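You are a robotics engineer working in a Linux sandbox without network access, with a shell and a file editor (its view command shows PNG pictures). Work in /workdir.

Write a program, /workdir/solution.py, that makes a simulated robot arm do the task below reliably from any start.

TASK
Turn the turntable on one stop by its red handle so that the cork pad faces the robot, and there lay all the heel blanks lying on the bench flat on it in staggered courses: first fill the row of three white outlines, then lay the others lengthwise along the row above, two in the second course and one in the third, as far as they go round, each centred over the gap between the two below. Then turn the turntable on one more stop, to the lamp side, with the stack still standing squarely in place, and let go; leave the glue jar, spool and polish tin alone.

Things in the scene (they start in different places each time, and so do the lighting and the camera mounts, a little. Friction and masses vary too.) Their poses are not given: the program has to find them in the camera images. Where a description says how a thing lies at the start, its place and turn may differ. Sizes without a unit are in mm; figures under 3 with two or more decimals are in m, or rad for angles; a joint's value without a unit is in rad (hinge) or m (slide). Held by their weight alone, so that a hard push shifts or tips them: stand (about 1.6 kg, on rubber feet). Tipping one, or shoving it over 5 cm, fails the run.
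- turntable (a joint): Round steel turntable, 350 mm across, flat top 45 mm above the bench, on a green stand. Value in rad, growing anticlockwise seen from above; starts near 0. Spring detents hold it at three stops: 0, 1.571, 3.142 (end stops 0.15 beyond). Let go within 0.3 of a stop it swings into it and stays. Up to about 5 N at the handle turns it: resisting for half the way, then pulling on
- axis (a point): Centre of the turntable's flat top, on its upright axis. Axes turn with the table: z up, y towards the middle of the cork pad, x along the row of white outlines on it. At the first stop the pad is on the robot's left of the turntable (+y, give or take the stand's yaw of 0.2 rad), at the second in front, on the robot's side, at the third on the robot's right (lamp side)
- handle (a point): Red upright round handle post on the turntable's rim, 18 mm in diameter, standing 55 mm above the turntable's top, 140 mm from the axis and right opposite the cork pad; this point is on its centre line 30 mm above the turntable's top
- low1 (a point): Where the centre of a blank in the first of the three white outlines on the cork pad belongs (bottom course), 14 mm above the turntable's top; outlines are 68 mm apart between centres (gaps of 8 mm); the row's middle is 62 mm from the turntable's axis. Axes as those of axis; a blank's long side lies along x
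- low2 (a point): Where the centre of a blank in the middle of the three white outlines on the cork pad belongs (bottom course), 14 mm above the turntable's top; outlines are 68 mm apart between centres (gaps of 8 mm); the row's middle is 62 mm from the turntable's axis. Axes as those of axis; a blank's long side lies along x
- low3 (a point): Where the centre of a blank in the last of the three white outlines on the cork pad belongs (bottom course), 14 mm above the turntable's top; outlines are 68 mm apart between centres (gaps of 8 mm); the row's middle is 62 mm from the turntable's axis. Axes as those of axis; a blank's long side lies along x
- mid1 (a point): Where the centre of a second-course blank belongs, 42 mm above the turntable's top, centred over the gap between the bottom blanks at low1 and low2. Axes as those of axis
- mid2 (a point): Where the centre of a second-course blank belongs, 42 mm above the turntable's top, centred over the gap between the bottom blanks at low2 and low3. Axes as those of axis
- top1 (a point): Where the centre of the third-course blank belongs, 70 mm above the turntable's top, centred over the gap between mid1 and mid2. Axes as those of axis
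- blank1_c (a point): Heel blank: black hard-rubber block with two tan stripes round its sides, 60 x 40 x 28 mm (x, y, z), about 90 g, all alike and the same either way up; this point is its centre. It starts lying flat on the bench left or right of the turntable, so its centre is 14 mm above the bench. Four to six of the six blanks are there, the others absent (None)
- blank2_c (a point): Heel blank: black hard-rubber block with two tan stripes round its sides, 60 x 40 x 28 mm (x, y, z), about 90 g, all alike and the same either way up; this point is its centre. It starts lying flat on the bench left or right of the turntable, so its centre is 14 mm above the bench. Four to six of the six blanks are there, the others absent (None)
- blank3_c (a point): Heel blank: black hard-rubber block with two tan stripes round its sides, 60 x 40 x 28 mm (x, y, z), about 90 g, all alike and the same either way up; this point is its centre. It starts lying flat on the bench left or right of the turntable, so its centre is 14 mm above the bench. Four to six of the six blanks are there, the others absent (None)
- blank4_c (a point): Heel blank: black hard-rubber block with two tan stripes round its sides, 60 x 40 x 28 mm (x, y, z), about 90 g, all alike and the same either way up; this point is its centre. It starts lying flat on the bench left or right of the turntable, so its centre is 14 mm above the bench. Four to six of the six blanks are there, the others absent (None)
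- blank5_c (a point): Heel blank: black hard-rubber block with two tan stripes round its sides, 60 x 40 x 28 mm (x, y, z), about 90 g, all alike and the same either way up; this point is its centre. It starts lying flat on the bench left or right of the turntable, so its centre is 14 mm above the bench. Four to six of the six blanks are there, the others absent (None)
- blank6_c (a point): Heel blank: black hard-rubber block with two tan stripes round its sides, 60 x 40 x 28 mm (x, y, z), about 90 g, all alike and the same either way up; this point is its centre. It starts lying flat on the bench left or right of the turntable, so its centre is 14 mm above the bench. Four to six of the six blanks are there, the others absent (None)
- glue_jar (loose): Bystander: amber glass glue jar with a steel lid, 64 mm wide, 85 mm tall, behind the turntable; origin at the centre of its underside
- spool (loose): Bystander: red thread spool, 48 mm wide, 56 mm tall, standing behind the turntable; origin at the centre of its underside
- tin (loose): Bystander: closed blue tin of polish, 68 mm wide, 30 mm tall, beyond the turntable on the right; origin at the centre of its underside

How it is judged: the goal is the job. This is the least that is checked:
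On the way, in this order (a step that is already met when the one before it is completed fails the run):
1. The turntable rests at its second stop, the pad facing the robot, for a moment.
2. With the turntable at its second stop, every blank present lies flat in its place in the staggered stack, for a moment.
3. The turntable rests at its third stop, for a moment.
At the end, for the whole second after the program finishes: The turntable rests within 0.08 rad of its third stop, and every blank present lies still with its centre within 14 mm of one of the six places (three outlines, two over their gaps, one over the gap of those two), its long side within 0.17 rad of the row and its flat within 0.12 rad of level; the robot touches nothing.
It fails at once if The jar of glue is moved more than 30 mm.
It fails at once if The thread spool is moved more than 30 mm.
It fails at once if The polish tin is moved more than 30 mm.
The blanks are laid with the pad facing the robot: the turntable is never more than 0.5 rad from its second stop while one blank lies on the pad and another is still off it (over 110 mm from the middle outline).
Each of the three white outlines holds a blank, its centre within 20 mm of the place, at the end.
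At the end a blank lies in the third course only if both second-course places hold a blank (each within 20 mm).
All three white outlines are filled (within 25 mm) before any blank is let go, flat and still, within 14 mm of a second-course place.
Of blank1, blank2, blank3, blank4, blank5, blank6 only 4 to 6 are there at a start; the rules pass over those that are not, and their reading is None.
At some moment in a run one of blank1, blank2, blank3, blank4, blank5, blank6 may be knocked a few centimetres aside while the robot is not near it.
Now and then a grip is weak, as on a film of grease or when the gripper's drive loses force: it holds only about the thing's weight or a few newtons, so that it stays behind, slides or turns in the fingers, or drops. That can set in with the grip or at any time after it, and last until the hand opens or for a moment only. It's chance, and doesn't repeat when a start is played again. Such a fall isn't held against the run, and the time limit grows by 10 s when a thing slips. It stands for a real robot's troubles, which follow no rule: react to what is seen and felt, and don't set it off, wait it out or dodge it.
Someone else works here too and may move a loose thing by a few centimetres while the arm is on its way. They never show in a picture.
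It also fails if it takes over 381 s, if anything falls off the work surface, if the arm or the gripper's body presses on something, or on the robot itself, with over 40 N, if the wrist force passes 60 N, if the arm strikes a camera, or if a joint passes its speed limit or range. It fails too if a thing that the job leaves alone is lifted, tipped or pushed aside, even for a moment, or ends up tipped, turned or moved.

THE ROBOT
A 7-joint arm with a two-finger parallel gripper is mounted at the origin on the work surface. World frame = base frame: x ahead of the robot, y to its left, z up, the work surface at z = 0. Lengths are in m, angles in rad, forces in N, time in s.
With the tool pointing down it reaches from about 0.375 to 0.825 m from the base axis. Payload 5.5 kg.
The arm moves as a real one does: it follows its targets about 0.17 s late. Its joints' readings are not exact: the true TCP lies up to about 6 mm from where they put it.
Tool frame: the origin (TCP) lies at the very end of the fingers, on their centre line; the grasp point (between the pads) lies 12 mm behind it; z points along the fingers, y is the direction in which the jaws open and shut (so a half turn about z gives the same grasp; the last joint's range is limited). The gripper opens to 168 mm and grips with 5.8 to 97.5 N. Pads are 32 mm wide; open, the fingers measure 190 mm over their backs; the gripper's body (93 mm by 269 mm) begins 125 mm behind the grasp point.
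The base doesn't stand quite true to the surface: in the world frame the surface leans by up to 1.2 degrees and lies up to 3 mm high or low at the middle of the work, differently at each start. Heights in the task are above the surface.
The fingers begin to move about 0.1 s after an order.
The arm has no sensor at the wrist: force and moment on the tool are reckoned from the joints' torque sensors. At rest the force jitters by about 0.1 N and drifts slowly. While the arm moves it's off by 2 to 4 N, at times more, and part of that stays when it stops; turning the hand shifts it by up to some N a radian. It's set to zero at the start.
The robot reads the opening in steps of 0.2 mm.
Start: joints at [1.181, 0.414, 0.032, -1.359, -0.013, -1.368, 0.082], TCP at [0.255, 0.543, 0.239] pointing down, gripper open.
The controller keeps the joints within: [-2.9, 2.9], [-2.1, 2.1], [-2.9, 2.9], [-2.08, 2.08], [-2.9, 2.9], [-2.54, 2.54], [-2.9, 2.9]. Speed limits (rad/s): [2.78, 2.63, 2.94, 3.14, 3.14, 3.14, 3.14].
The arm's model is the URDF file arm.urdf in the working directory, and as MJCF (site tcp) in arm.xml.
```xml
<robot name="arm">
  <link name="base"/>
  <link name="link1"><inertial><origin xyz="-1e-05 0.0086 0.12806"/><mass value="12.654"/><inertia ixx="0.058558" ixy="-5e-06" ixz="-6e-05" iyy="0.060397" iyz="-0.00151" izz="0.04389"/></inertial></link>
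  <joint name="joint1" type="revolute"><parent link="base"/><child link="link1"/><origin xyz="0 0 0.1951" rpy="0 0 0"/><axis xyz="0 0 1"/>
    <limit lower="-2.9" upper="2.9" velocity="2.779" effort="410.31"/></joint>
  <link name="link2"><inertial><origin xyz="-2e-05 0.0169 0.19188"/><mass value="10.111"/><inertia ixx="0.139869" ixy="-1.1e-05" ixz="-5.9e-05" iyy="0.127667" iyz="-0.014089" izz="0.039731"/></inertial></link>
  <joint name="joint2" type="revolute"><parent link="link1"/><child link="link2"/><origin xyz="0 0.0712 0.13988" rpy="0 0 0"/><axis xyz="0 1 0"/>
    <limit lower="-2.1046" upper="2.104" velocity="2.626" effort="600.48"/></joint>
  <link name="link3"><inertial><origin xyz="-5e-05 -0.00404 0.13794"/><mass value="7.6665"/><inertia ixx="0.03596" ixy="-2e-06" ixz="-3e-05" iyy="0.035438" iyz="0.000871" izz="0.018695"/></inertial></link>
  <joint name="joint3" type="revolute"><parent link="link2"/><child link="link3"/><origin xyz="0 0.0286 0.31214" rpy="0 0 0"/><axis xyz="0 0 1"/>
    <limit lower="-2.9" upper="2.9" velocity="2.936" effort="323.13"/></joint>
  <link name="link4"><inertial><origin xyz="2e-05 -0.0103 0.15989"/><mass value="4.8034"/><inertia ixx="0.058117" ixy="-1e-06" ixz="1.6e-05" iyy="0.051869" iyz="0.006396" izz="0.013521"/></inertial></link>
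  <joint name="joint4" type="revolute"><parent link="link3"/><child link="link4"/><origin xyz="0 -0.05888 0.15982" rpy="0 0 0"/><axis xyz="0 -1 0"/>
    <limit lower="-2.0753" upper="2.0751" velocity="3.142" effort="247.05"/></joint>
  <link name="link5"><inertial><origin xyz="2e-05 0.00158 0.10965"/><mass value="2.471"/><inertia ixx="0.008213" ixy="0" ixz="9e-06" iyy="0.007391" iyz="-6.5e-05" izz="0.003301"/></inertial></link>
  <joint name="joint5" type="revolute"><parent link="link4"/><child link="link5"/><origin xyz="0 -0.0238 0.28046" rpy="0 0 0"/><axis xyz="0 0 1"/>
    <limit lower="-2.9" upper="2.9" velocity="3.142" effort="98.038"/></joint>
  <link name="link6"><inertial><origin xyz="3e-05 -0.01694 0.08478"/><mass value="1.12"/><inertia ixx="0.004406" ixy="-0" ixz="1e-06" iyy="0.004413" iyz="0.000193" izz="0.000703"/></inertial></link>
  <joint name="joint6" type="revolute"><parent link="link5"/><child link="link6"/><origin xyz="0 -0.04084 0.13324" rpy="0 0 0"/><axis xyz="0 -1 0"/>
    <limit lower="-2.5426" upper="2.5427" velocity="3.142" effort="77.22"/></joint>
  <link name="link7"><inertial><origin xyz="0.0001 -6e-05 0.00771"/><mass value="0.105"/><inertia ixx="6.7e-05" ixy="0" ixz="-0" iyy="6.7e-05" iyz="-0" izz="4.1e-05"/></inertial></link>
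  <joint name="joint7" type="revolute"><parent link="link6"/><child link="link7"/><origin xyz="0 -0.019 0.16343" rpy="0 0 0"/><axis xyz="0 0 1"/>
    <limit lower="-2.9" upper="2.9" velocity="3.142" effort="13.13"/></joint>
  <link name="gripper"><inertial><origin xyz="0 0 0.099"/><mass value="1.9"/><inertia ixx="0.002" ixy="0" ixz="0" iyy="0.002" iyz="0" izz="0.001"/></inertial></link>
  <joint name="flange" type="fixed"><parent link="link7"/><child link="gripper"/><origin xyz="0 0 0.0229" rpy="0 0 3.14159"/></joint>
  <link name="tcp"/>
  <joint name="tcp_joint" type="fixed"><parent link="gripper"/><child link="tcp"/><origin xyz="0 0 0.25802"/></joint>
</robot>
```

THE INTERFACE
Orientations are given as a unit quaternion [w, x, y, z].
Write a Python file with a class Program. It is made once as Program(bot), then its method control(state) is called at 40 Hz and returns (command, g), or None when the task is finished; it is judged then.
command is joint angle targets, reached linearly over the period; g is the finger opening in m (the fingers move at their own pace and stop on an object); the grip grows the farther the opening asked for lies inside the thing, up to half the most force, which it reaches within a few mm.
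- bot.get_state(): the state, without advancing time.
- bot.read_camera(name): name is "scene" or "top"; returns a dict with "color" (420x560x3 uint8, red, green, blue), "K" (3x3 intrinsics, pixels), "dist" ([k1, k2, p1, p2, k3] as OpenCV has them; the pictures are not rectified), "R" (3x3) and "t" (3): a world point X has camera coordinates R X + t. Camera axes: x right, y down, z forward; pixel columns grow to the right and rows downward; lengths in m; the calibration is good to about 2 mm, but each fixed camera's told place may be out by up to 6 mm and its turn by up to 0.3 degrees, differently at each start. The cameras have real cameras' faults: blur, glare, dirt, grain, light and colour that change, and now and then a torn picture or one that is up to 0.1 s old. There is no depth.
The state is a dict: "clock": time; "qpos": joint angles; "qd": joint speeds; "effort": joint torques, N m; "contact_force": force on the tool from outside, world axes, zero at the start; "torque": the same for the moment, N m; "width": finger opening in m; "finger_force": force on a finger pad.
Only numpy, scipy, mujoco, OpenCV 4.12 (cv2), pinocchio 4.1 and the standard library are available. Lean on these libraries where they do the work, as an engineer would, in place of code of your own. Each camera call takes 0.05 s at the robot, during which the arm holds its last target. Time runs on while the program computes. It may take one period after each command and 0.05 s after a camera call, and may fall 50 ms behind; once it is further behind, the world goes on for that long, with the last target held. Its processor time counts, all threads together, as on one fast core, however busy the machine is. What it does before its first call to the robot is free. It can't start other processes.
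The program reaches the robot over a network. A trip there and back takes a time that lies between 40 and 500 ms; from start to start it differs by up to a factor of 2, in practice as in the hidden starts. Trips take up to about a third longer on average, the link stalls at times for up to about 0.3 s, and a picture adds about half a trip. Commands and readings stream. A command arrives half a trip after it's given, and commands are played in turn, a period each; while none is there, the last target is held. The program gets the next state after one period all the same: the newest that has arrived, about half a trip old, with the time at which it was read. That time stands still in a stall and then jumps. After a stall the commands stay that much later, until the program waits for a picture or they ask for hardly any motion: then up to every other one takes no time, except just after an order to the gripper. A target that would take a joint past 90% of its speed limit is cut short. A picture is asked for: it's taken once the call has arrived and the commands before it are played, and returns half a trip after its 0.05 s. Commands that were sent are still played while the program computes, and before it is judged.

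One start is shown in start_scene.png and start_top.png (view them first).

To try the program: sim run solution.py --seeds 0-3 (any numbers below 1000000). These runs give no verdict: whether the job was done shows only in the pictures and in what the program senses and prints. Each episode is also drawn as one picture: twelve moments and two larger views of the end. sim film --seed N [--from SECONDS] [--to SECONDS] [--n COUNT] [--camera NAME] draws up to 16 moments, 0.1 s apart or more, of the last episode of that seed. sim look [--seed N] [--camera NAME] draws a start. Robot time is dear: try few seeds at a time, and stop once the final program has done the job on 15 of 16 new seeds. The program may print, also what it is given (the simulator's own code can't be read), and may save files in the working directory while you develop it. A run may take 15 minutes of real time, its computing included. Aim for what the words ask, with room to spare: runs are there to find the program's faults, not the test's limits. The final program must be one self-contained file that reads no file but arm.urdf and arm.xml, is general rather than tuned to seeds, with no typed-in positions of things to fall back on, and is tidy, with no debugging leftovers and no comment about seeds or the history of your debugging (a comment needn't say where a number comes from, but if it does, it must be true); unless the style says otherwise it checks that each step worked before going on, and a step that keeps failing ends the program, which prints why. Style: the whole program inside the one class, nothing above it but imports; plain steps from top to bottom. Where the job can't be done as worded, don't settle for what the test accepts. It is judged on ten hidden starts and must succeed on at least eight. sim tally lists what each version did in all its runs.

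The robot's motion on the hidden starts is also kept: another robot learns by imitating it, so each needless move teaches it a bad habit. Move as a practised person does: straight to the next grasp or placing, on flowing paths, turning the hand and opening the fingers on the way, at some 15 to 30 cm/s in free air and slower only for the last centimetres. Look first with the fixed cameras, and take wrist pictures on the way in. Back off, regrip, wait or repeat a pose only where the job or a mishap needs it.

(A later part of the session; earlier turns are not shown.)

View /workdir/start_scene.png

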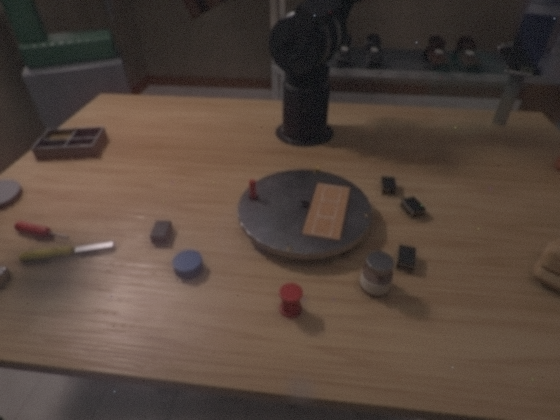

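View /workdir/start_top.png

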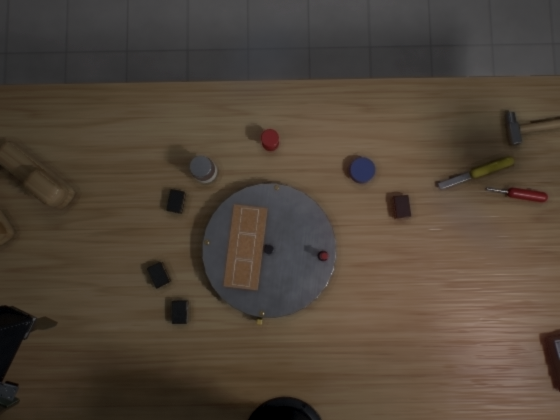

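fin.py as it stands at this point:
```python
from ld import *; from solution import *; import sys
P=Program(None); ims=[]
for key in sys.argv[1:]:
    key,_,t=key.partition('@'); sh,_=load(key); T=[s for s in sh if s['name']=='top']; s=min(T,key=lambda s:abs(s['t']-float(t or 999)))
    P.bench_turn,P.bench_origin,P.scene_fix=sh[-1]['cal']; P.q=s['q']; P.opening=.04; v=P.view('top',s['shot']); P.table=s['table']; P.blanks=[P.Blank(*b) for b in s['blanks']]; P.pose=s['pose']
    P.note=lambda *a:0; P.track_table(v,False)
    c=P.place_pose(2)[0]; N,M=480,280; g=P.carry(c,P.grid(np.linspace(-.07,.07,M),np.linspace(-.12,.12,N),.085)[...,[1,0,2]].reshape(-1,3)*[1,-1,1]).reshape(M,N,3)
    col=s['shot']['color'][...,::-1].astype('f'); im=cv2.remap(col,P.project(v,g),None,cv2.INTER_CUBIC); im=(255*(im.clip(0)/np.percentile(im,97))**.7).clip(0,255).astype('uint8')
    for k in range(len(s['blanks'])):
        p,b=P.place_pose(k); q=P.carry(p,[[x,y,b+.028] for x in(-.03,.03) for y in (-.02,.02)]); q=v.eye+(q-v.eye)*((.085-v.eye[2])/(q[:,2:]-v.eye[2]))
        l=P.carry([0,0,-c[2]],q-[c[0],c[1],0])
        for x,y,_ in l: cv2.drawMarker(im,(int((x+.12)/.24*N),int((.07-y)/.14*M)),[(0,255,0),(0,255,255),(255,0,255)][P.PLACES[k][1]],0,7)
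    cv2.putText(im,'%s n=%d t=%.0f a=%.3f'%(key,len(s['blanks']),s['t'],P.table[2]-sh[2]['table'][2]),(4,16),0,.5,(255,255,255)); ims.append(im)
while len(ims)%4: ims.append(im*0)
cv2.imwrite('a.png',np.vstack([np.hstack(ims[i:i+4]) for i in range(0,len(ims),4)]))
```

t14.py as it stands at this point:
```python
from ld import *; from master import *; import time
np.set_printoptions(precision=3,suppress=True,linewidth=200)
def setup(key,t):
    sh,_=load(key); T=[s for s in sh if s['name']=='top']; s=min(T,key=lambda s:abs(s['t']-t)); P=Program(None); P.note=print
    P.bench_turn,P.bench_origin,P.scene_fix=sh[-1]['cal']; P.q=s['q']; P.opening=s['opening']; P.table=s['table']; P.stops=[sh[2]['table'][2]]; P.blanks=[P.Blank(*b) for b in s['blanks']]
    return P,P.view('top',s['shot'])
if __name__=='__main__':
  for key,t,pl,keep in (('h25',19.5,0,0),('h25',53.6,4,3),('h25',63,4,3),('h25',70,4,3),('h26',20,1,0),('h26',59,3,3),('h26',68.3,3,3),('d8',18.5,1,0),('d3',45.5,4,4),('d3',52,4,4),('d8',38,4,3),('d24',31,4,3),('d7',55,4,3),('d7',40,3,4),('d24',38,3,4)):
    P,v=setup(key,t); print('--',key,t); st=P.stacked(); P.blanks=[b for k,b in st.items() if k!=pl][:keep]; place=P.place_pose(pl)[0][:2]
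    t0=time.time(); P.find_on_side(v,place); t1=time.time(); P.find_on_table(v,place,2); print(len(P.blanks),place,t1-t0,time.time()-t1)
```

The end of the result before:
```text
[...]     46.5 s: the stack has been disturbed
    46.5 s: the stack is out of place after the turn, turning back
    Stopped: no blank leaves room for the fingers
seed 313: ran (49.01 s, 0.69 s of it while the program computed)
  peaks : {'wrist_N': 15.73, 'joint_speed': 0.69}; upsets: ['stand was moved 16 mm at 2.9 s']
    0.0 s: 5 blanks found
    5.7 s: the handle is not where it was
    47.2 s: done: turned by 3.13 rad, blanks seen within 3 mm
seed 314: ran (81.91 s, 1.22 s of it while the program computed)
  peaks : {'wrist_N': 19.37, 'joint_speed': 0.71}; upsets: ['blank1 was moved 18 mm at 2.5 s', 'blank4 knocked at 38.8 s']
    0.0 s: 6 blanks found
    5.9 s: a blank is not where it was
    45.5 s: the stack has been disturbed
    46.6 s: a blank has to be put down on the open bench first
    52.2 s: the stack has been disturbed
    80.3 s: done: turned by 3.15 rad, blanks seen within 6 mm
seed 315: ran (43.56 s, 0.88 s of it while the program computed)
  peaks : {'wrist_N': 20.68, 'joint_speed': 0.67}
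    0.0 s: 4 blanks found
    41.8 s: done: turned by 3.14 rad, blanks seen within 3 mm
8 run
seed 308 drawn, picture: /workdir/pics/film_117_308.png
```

```bash
cd /workdir && cat > ends.py <<'E'
import cv2,glob,sys,numpy as np,os
ims=[]
for s in sys.argv[1:]:
    f=max(glob.glob(f'pics/film_*_{s}.png'),key=os.path.getmtime); a=cv2.imread(f); top,sc=a[675:,:600],a[675:,600:]
    def z(im,box,k):
        c=im[box[1]:box[3],box[0]:box[2]].astype('f'); return cv2.resize((255*(c/np.percentile(c,98))**.7).clip(0,255).astype('uint8'),None,fx=k,fy=k,interpolation=cv2.INTER_CUBIC)
    t=z(top,(285,160,405,320),3); u=z(sc,(200,140,320,260),3); im=np.vstack([t,u]); cv2.putText(im,s,(4,22),0,.8,(0,255,255),2); ims.append(im)
n=4
while len(ims)%n: ims.append(ims[0]*0)
cv2.imwrite('a.png',np.vstack([np.hstack(ims[i:i+n]) for i in range(0,min(8,len(ims)),n)]))
if len(ims)>8: cv2.imwrite('b.png',np.vstack([np.hstack(ims[i:i+n]) for i in range(8,len(ims),n)]))
E
python ends.py $(seq 300 315)
```

View /workdir/a.png

View /workdir/b.png

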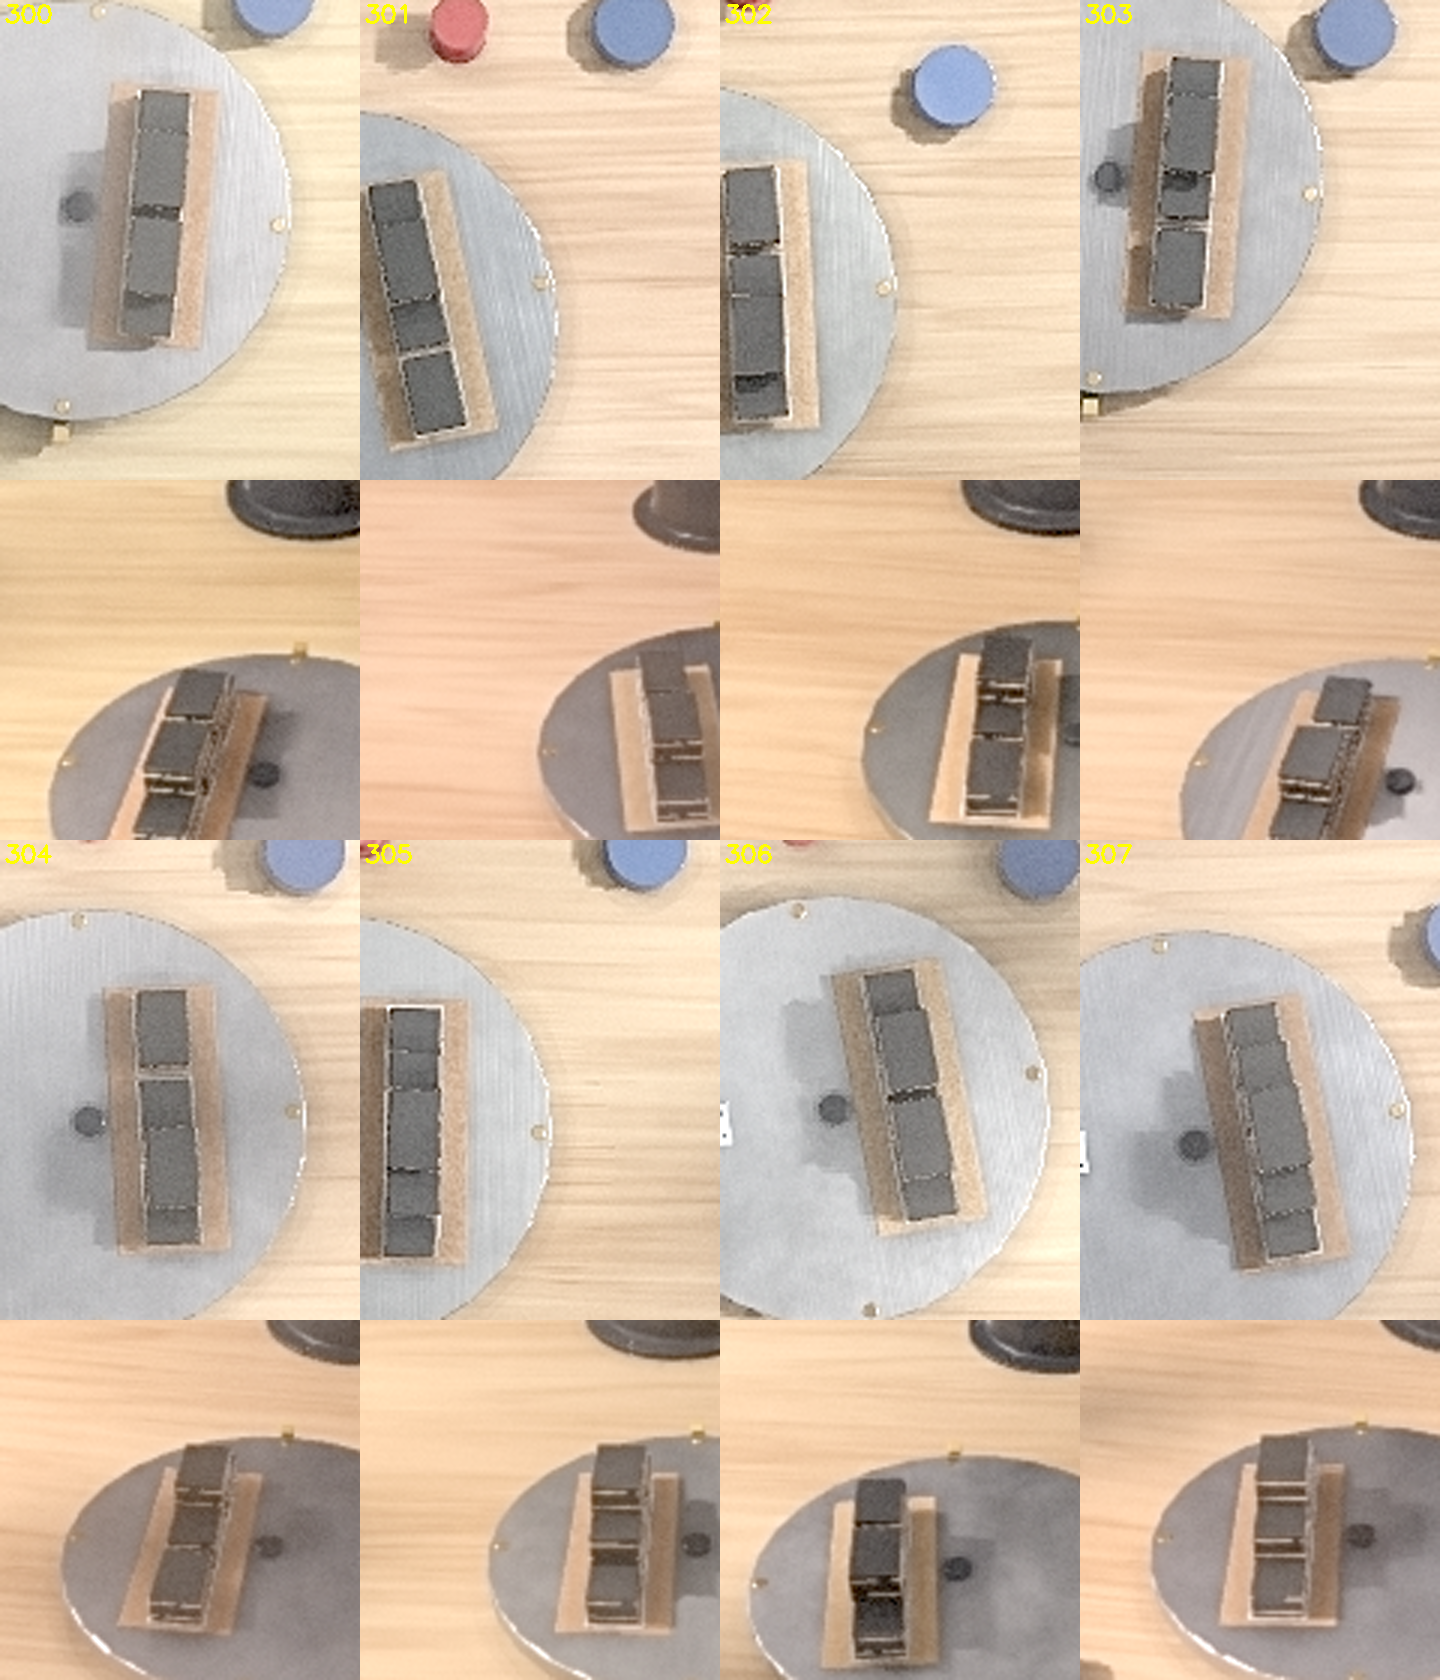

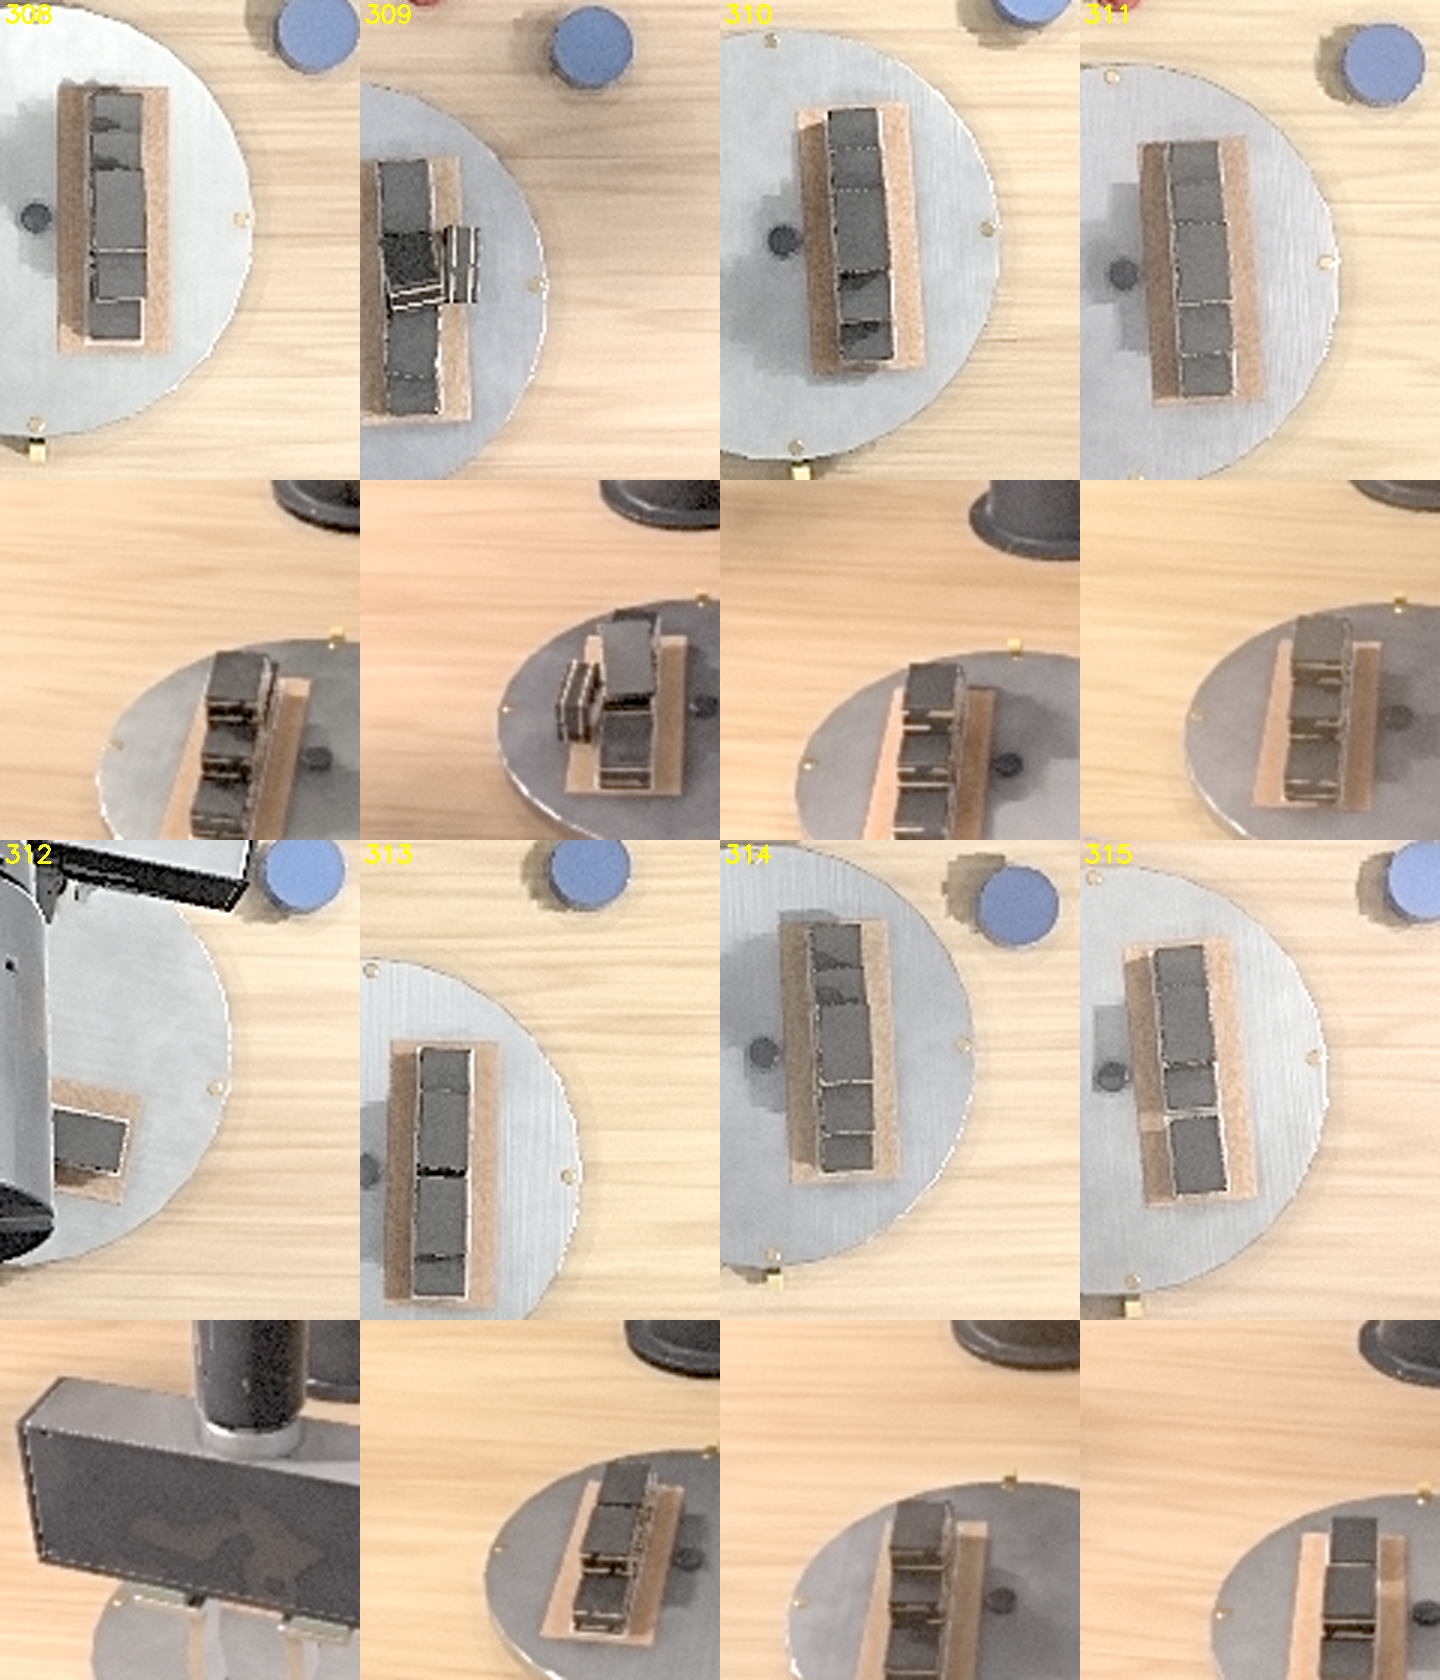

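```bash
cd /workdir && cp master.py v6.py; sim run dev.py --seeds 309,312 > o.txt; cut -c1-200 o.txt | awk '!($1+0>0 && $1<36) && !($1=="0.0")' | grep -v -E ' (table|touch|learn|laid) '; K=($(grep file o.txt | awk '{print $2}')); cp data/r${K[0]}.pkl data/ry309.pkl; cp data/r${K[1]}.pkl data/ry312.pkl; python fin.py y309@41 y309@48.5 y309@51 y309@53 y312@25 y312@35 y312@44.6 y312@47
```

View /workdir/a.png

```text
seed 309: ran (54.06 s, 0.86 s of it while the program computed)
  peaks (forces smoothed over 0.04 s; joint_speed as a share of its limit): {'wrist_N': 19.1, 'joint_speed': 0.66}; upsets: ['blank2 knocked at 41.3 s']
  printed:
    file 0.5791
    36.3 face 0.045 2.7044 [-0.8844 -0.05   -1.8347]
    36.3 face 0.073 2.9151 [ 0.6209 -4.5149  2.1568]
    39.4 plan [ 0.647  -0.2643  0.0055] 5 0.0 0 0.013 0.013
    41.6 sight True [ 0.7613 -0.2801  0.    ] 0.981 0.981
    51.2 face 0.101 0.9507 [30.3784  4.3169 46.554 ]
    51.2 gap 0.101 0.1517 0.0962
    51.2 cover 214.2742 0.045 [  7.    2.2 -60. ]
    52.4 face 0.101 0.9817 [30.3674  4.2102 47.2233]
    52.4 gap 0.101 0.15 0.0865
    52.4 done: turned by 3.14 rad, blanks seen within 4 mm
seed 312: ran (47.37 s, 1.7 s of it while the program computed)
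  peaks (forces smoothed over 0.04 s; joint_speed as a share of its limit): {'wrist_N': 18.22, 'joint_speed': 0.66}; upsets: ['blank1 was moved 31 mm at 2.5 s', 'blank2 knocked at 22.5 s']
  printed:
    file 0.5677
    37.0 face 0.045 2.73 [-1.3477  1.6931 18.7603]
    37.0 face 0.045 2.589 [ -3.4686   4.1176 -12.8299]
    37.0 face 0.045 2.8366 [ -3.3482   2.762  -49.5627]
    39.6 gap 0.045 0.0118 0.0
    44.5 face 0.045 2.8976 [3.1574 3.3865 8.5334]
    44.5 face 0.073 2.5166 [ 1.9087  2.0993 -2.0944]
    44.5 cover 301.3385 0.045 [1.  6.2 0. ]
    44.5 cover 296.6958 0.045 [ 2.  5. 36.]
    45.7 face 0.045 2.8494 [-0.9152  0.3667  9.3737]
    45.7 face 0.073 2.4452 [  0.1614   0.039  -17.7578]
    45.7 done: turned by 3.13 rad, blanks seen within 4 mm
seed 309 drawn, picture: /workdir/pics/film_119_309.png
seed 312 drawn, picture: /workdir/pics/film_119_312.png
```

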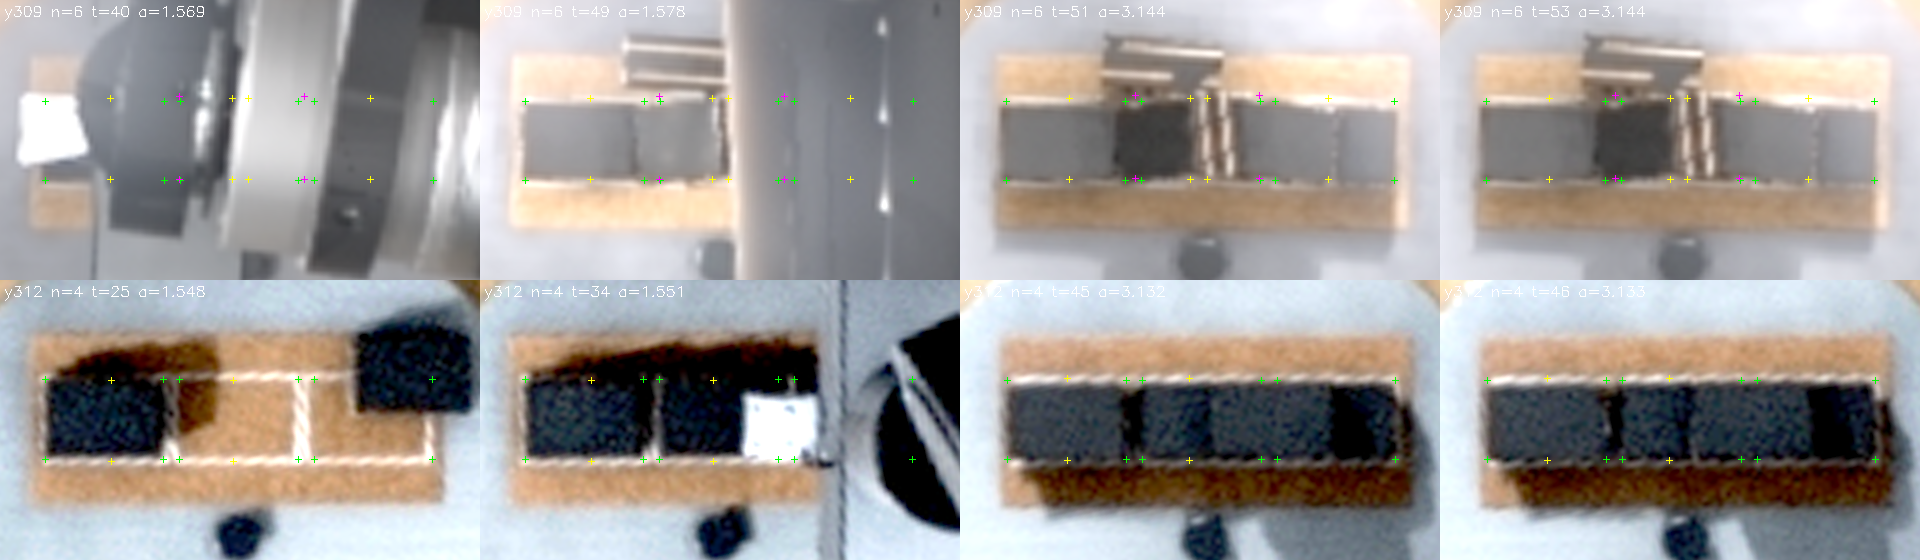

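```bash
cd /workdir && cat > t26.py <<'E'
from t14 import *
P,v=setup('y309',43); print(P.table,P.q.round(2))
sh,_=load('y309'); s=min([s for s in sh if s['name']=='top'],key=lambda s:abs(s['t']-43)); im=s['shot']['color'][...,::-1].copy()
cv2.drawContours(im,cv2.findContours(np.isnan(v.veil).astype('uint8'),cv2.RETR_LIST,cv2.CHAIN_APPROX_NONE)[0],-1,(0,255,0)); cv2.imwrite('a.png',cv2.resize(im,None,fx=2,fy=2))
R=pickle.load(open('master.res','rb')); P.opening=.04
def vis(b,table,sw):
    pose=np.r_[b[:2],.01,b[2]]; bearing=np.arctan2(pose[1],pose[0]); q=P.inverse(pose,np.array([bearing,.5,0,-1.6,0,-1,bearing-pose[3]]),sw(pose),8)
    veil=P.veil(v,P.arm_hulls(q)); t=table+[0,0,np.pi/2]
    return [np.isfinite(P.sample(v,veil,P.carry(t[None],P.sides(P.BLANK,.1,.005,(a,.062))))).all() for a in (-.068,-.034,0,.034,.068)]
B=[(b,r[3]) for r in R for b in r[1]]
for name,sw in [('now',P.swivel)]+[(f'{k}',lambda p,k=k: min(P.swivel(p),0) if P.swivel(p)<-.05 else k*np.sign(p[1])) for k in (-.5,-.25,.25,.5)]:
    V=np.array([vis(b,t,sw) for b,t in B]); X=np.array([b for b,t in B]); near=np.hypot(X[:,0],X[:,1])<.49
    print(name,*[f'{n} {V[m].all(1).mean():.2f} ({m.sum()})' for n,m in (('Lnear',(X[:,1]>0)&near),('Lfar',(X[:,1]>0)&~near),('Rnear',(X[:,1]<0)&near),('Rfar',(X[:,1]<0)&~near))],V.mean(0))
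E
python t26.py
```

View /workdir/a.png

```text
[0.498 0.03  1.603] [-0.33  0.79  0.   -1.33  0.02 -1.03 -0.34]
now Lnear 0.96 (45) Lfar 0.89 (131) Rnear 0.97 (58) Rfar 0.58 (125) [0.894 0.928 0.919 0.897 0.866]
-0.5 Lnear 0.96 (45) Lfar 0.89 (131) Rnear 0.97 (58) Rfar 0.94 (125) [0.975 1.    0.997 0.989 0.955]
-0.25 Lnear 0.96 (45) Lfar 0.89 (131) Rnear 0.97 (58) Rfar 0.86 (125) [0.947 0.972 0.969 0.972 0.947]
0.25 Lnear 0.96 (45) Lfar 0.89 (131) Rnear 0.97 (58) Rfar 0.40 (125) [0.83  0.855 0.838 0.838 0.786]
0.5 Lnear 0.96 (45) Lfar 0.89 (131) Rnear 0.97 (58) Rfar 0.17 (125) [0.766 0.772 0.774 0.76  0.702]
```

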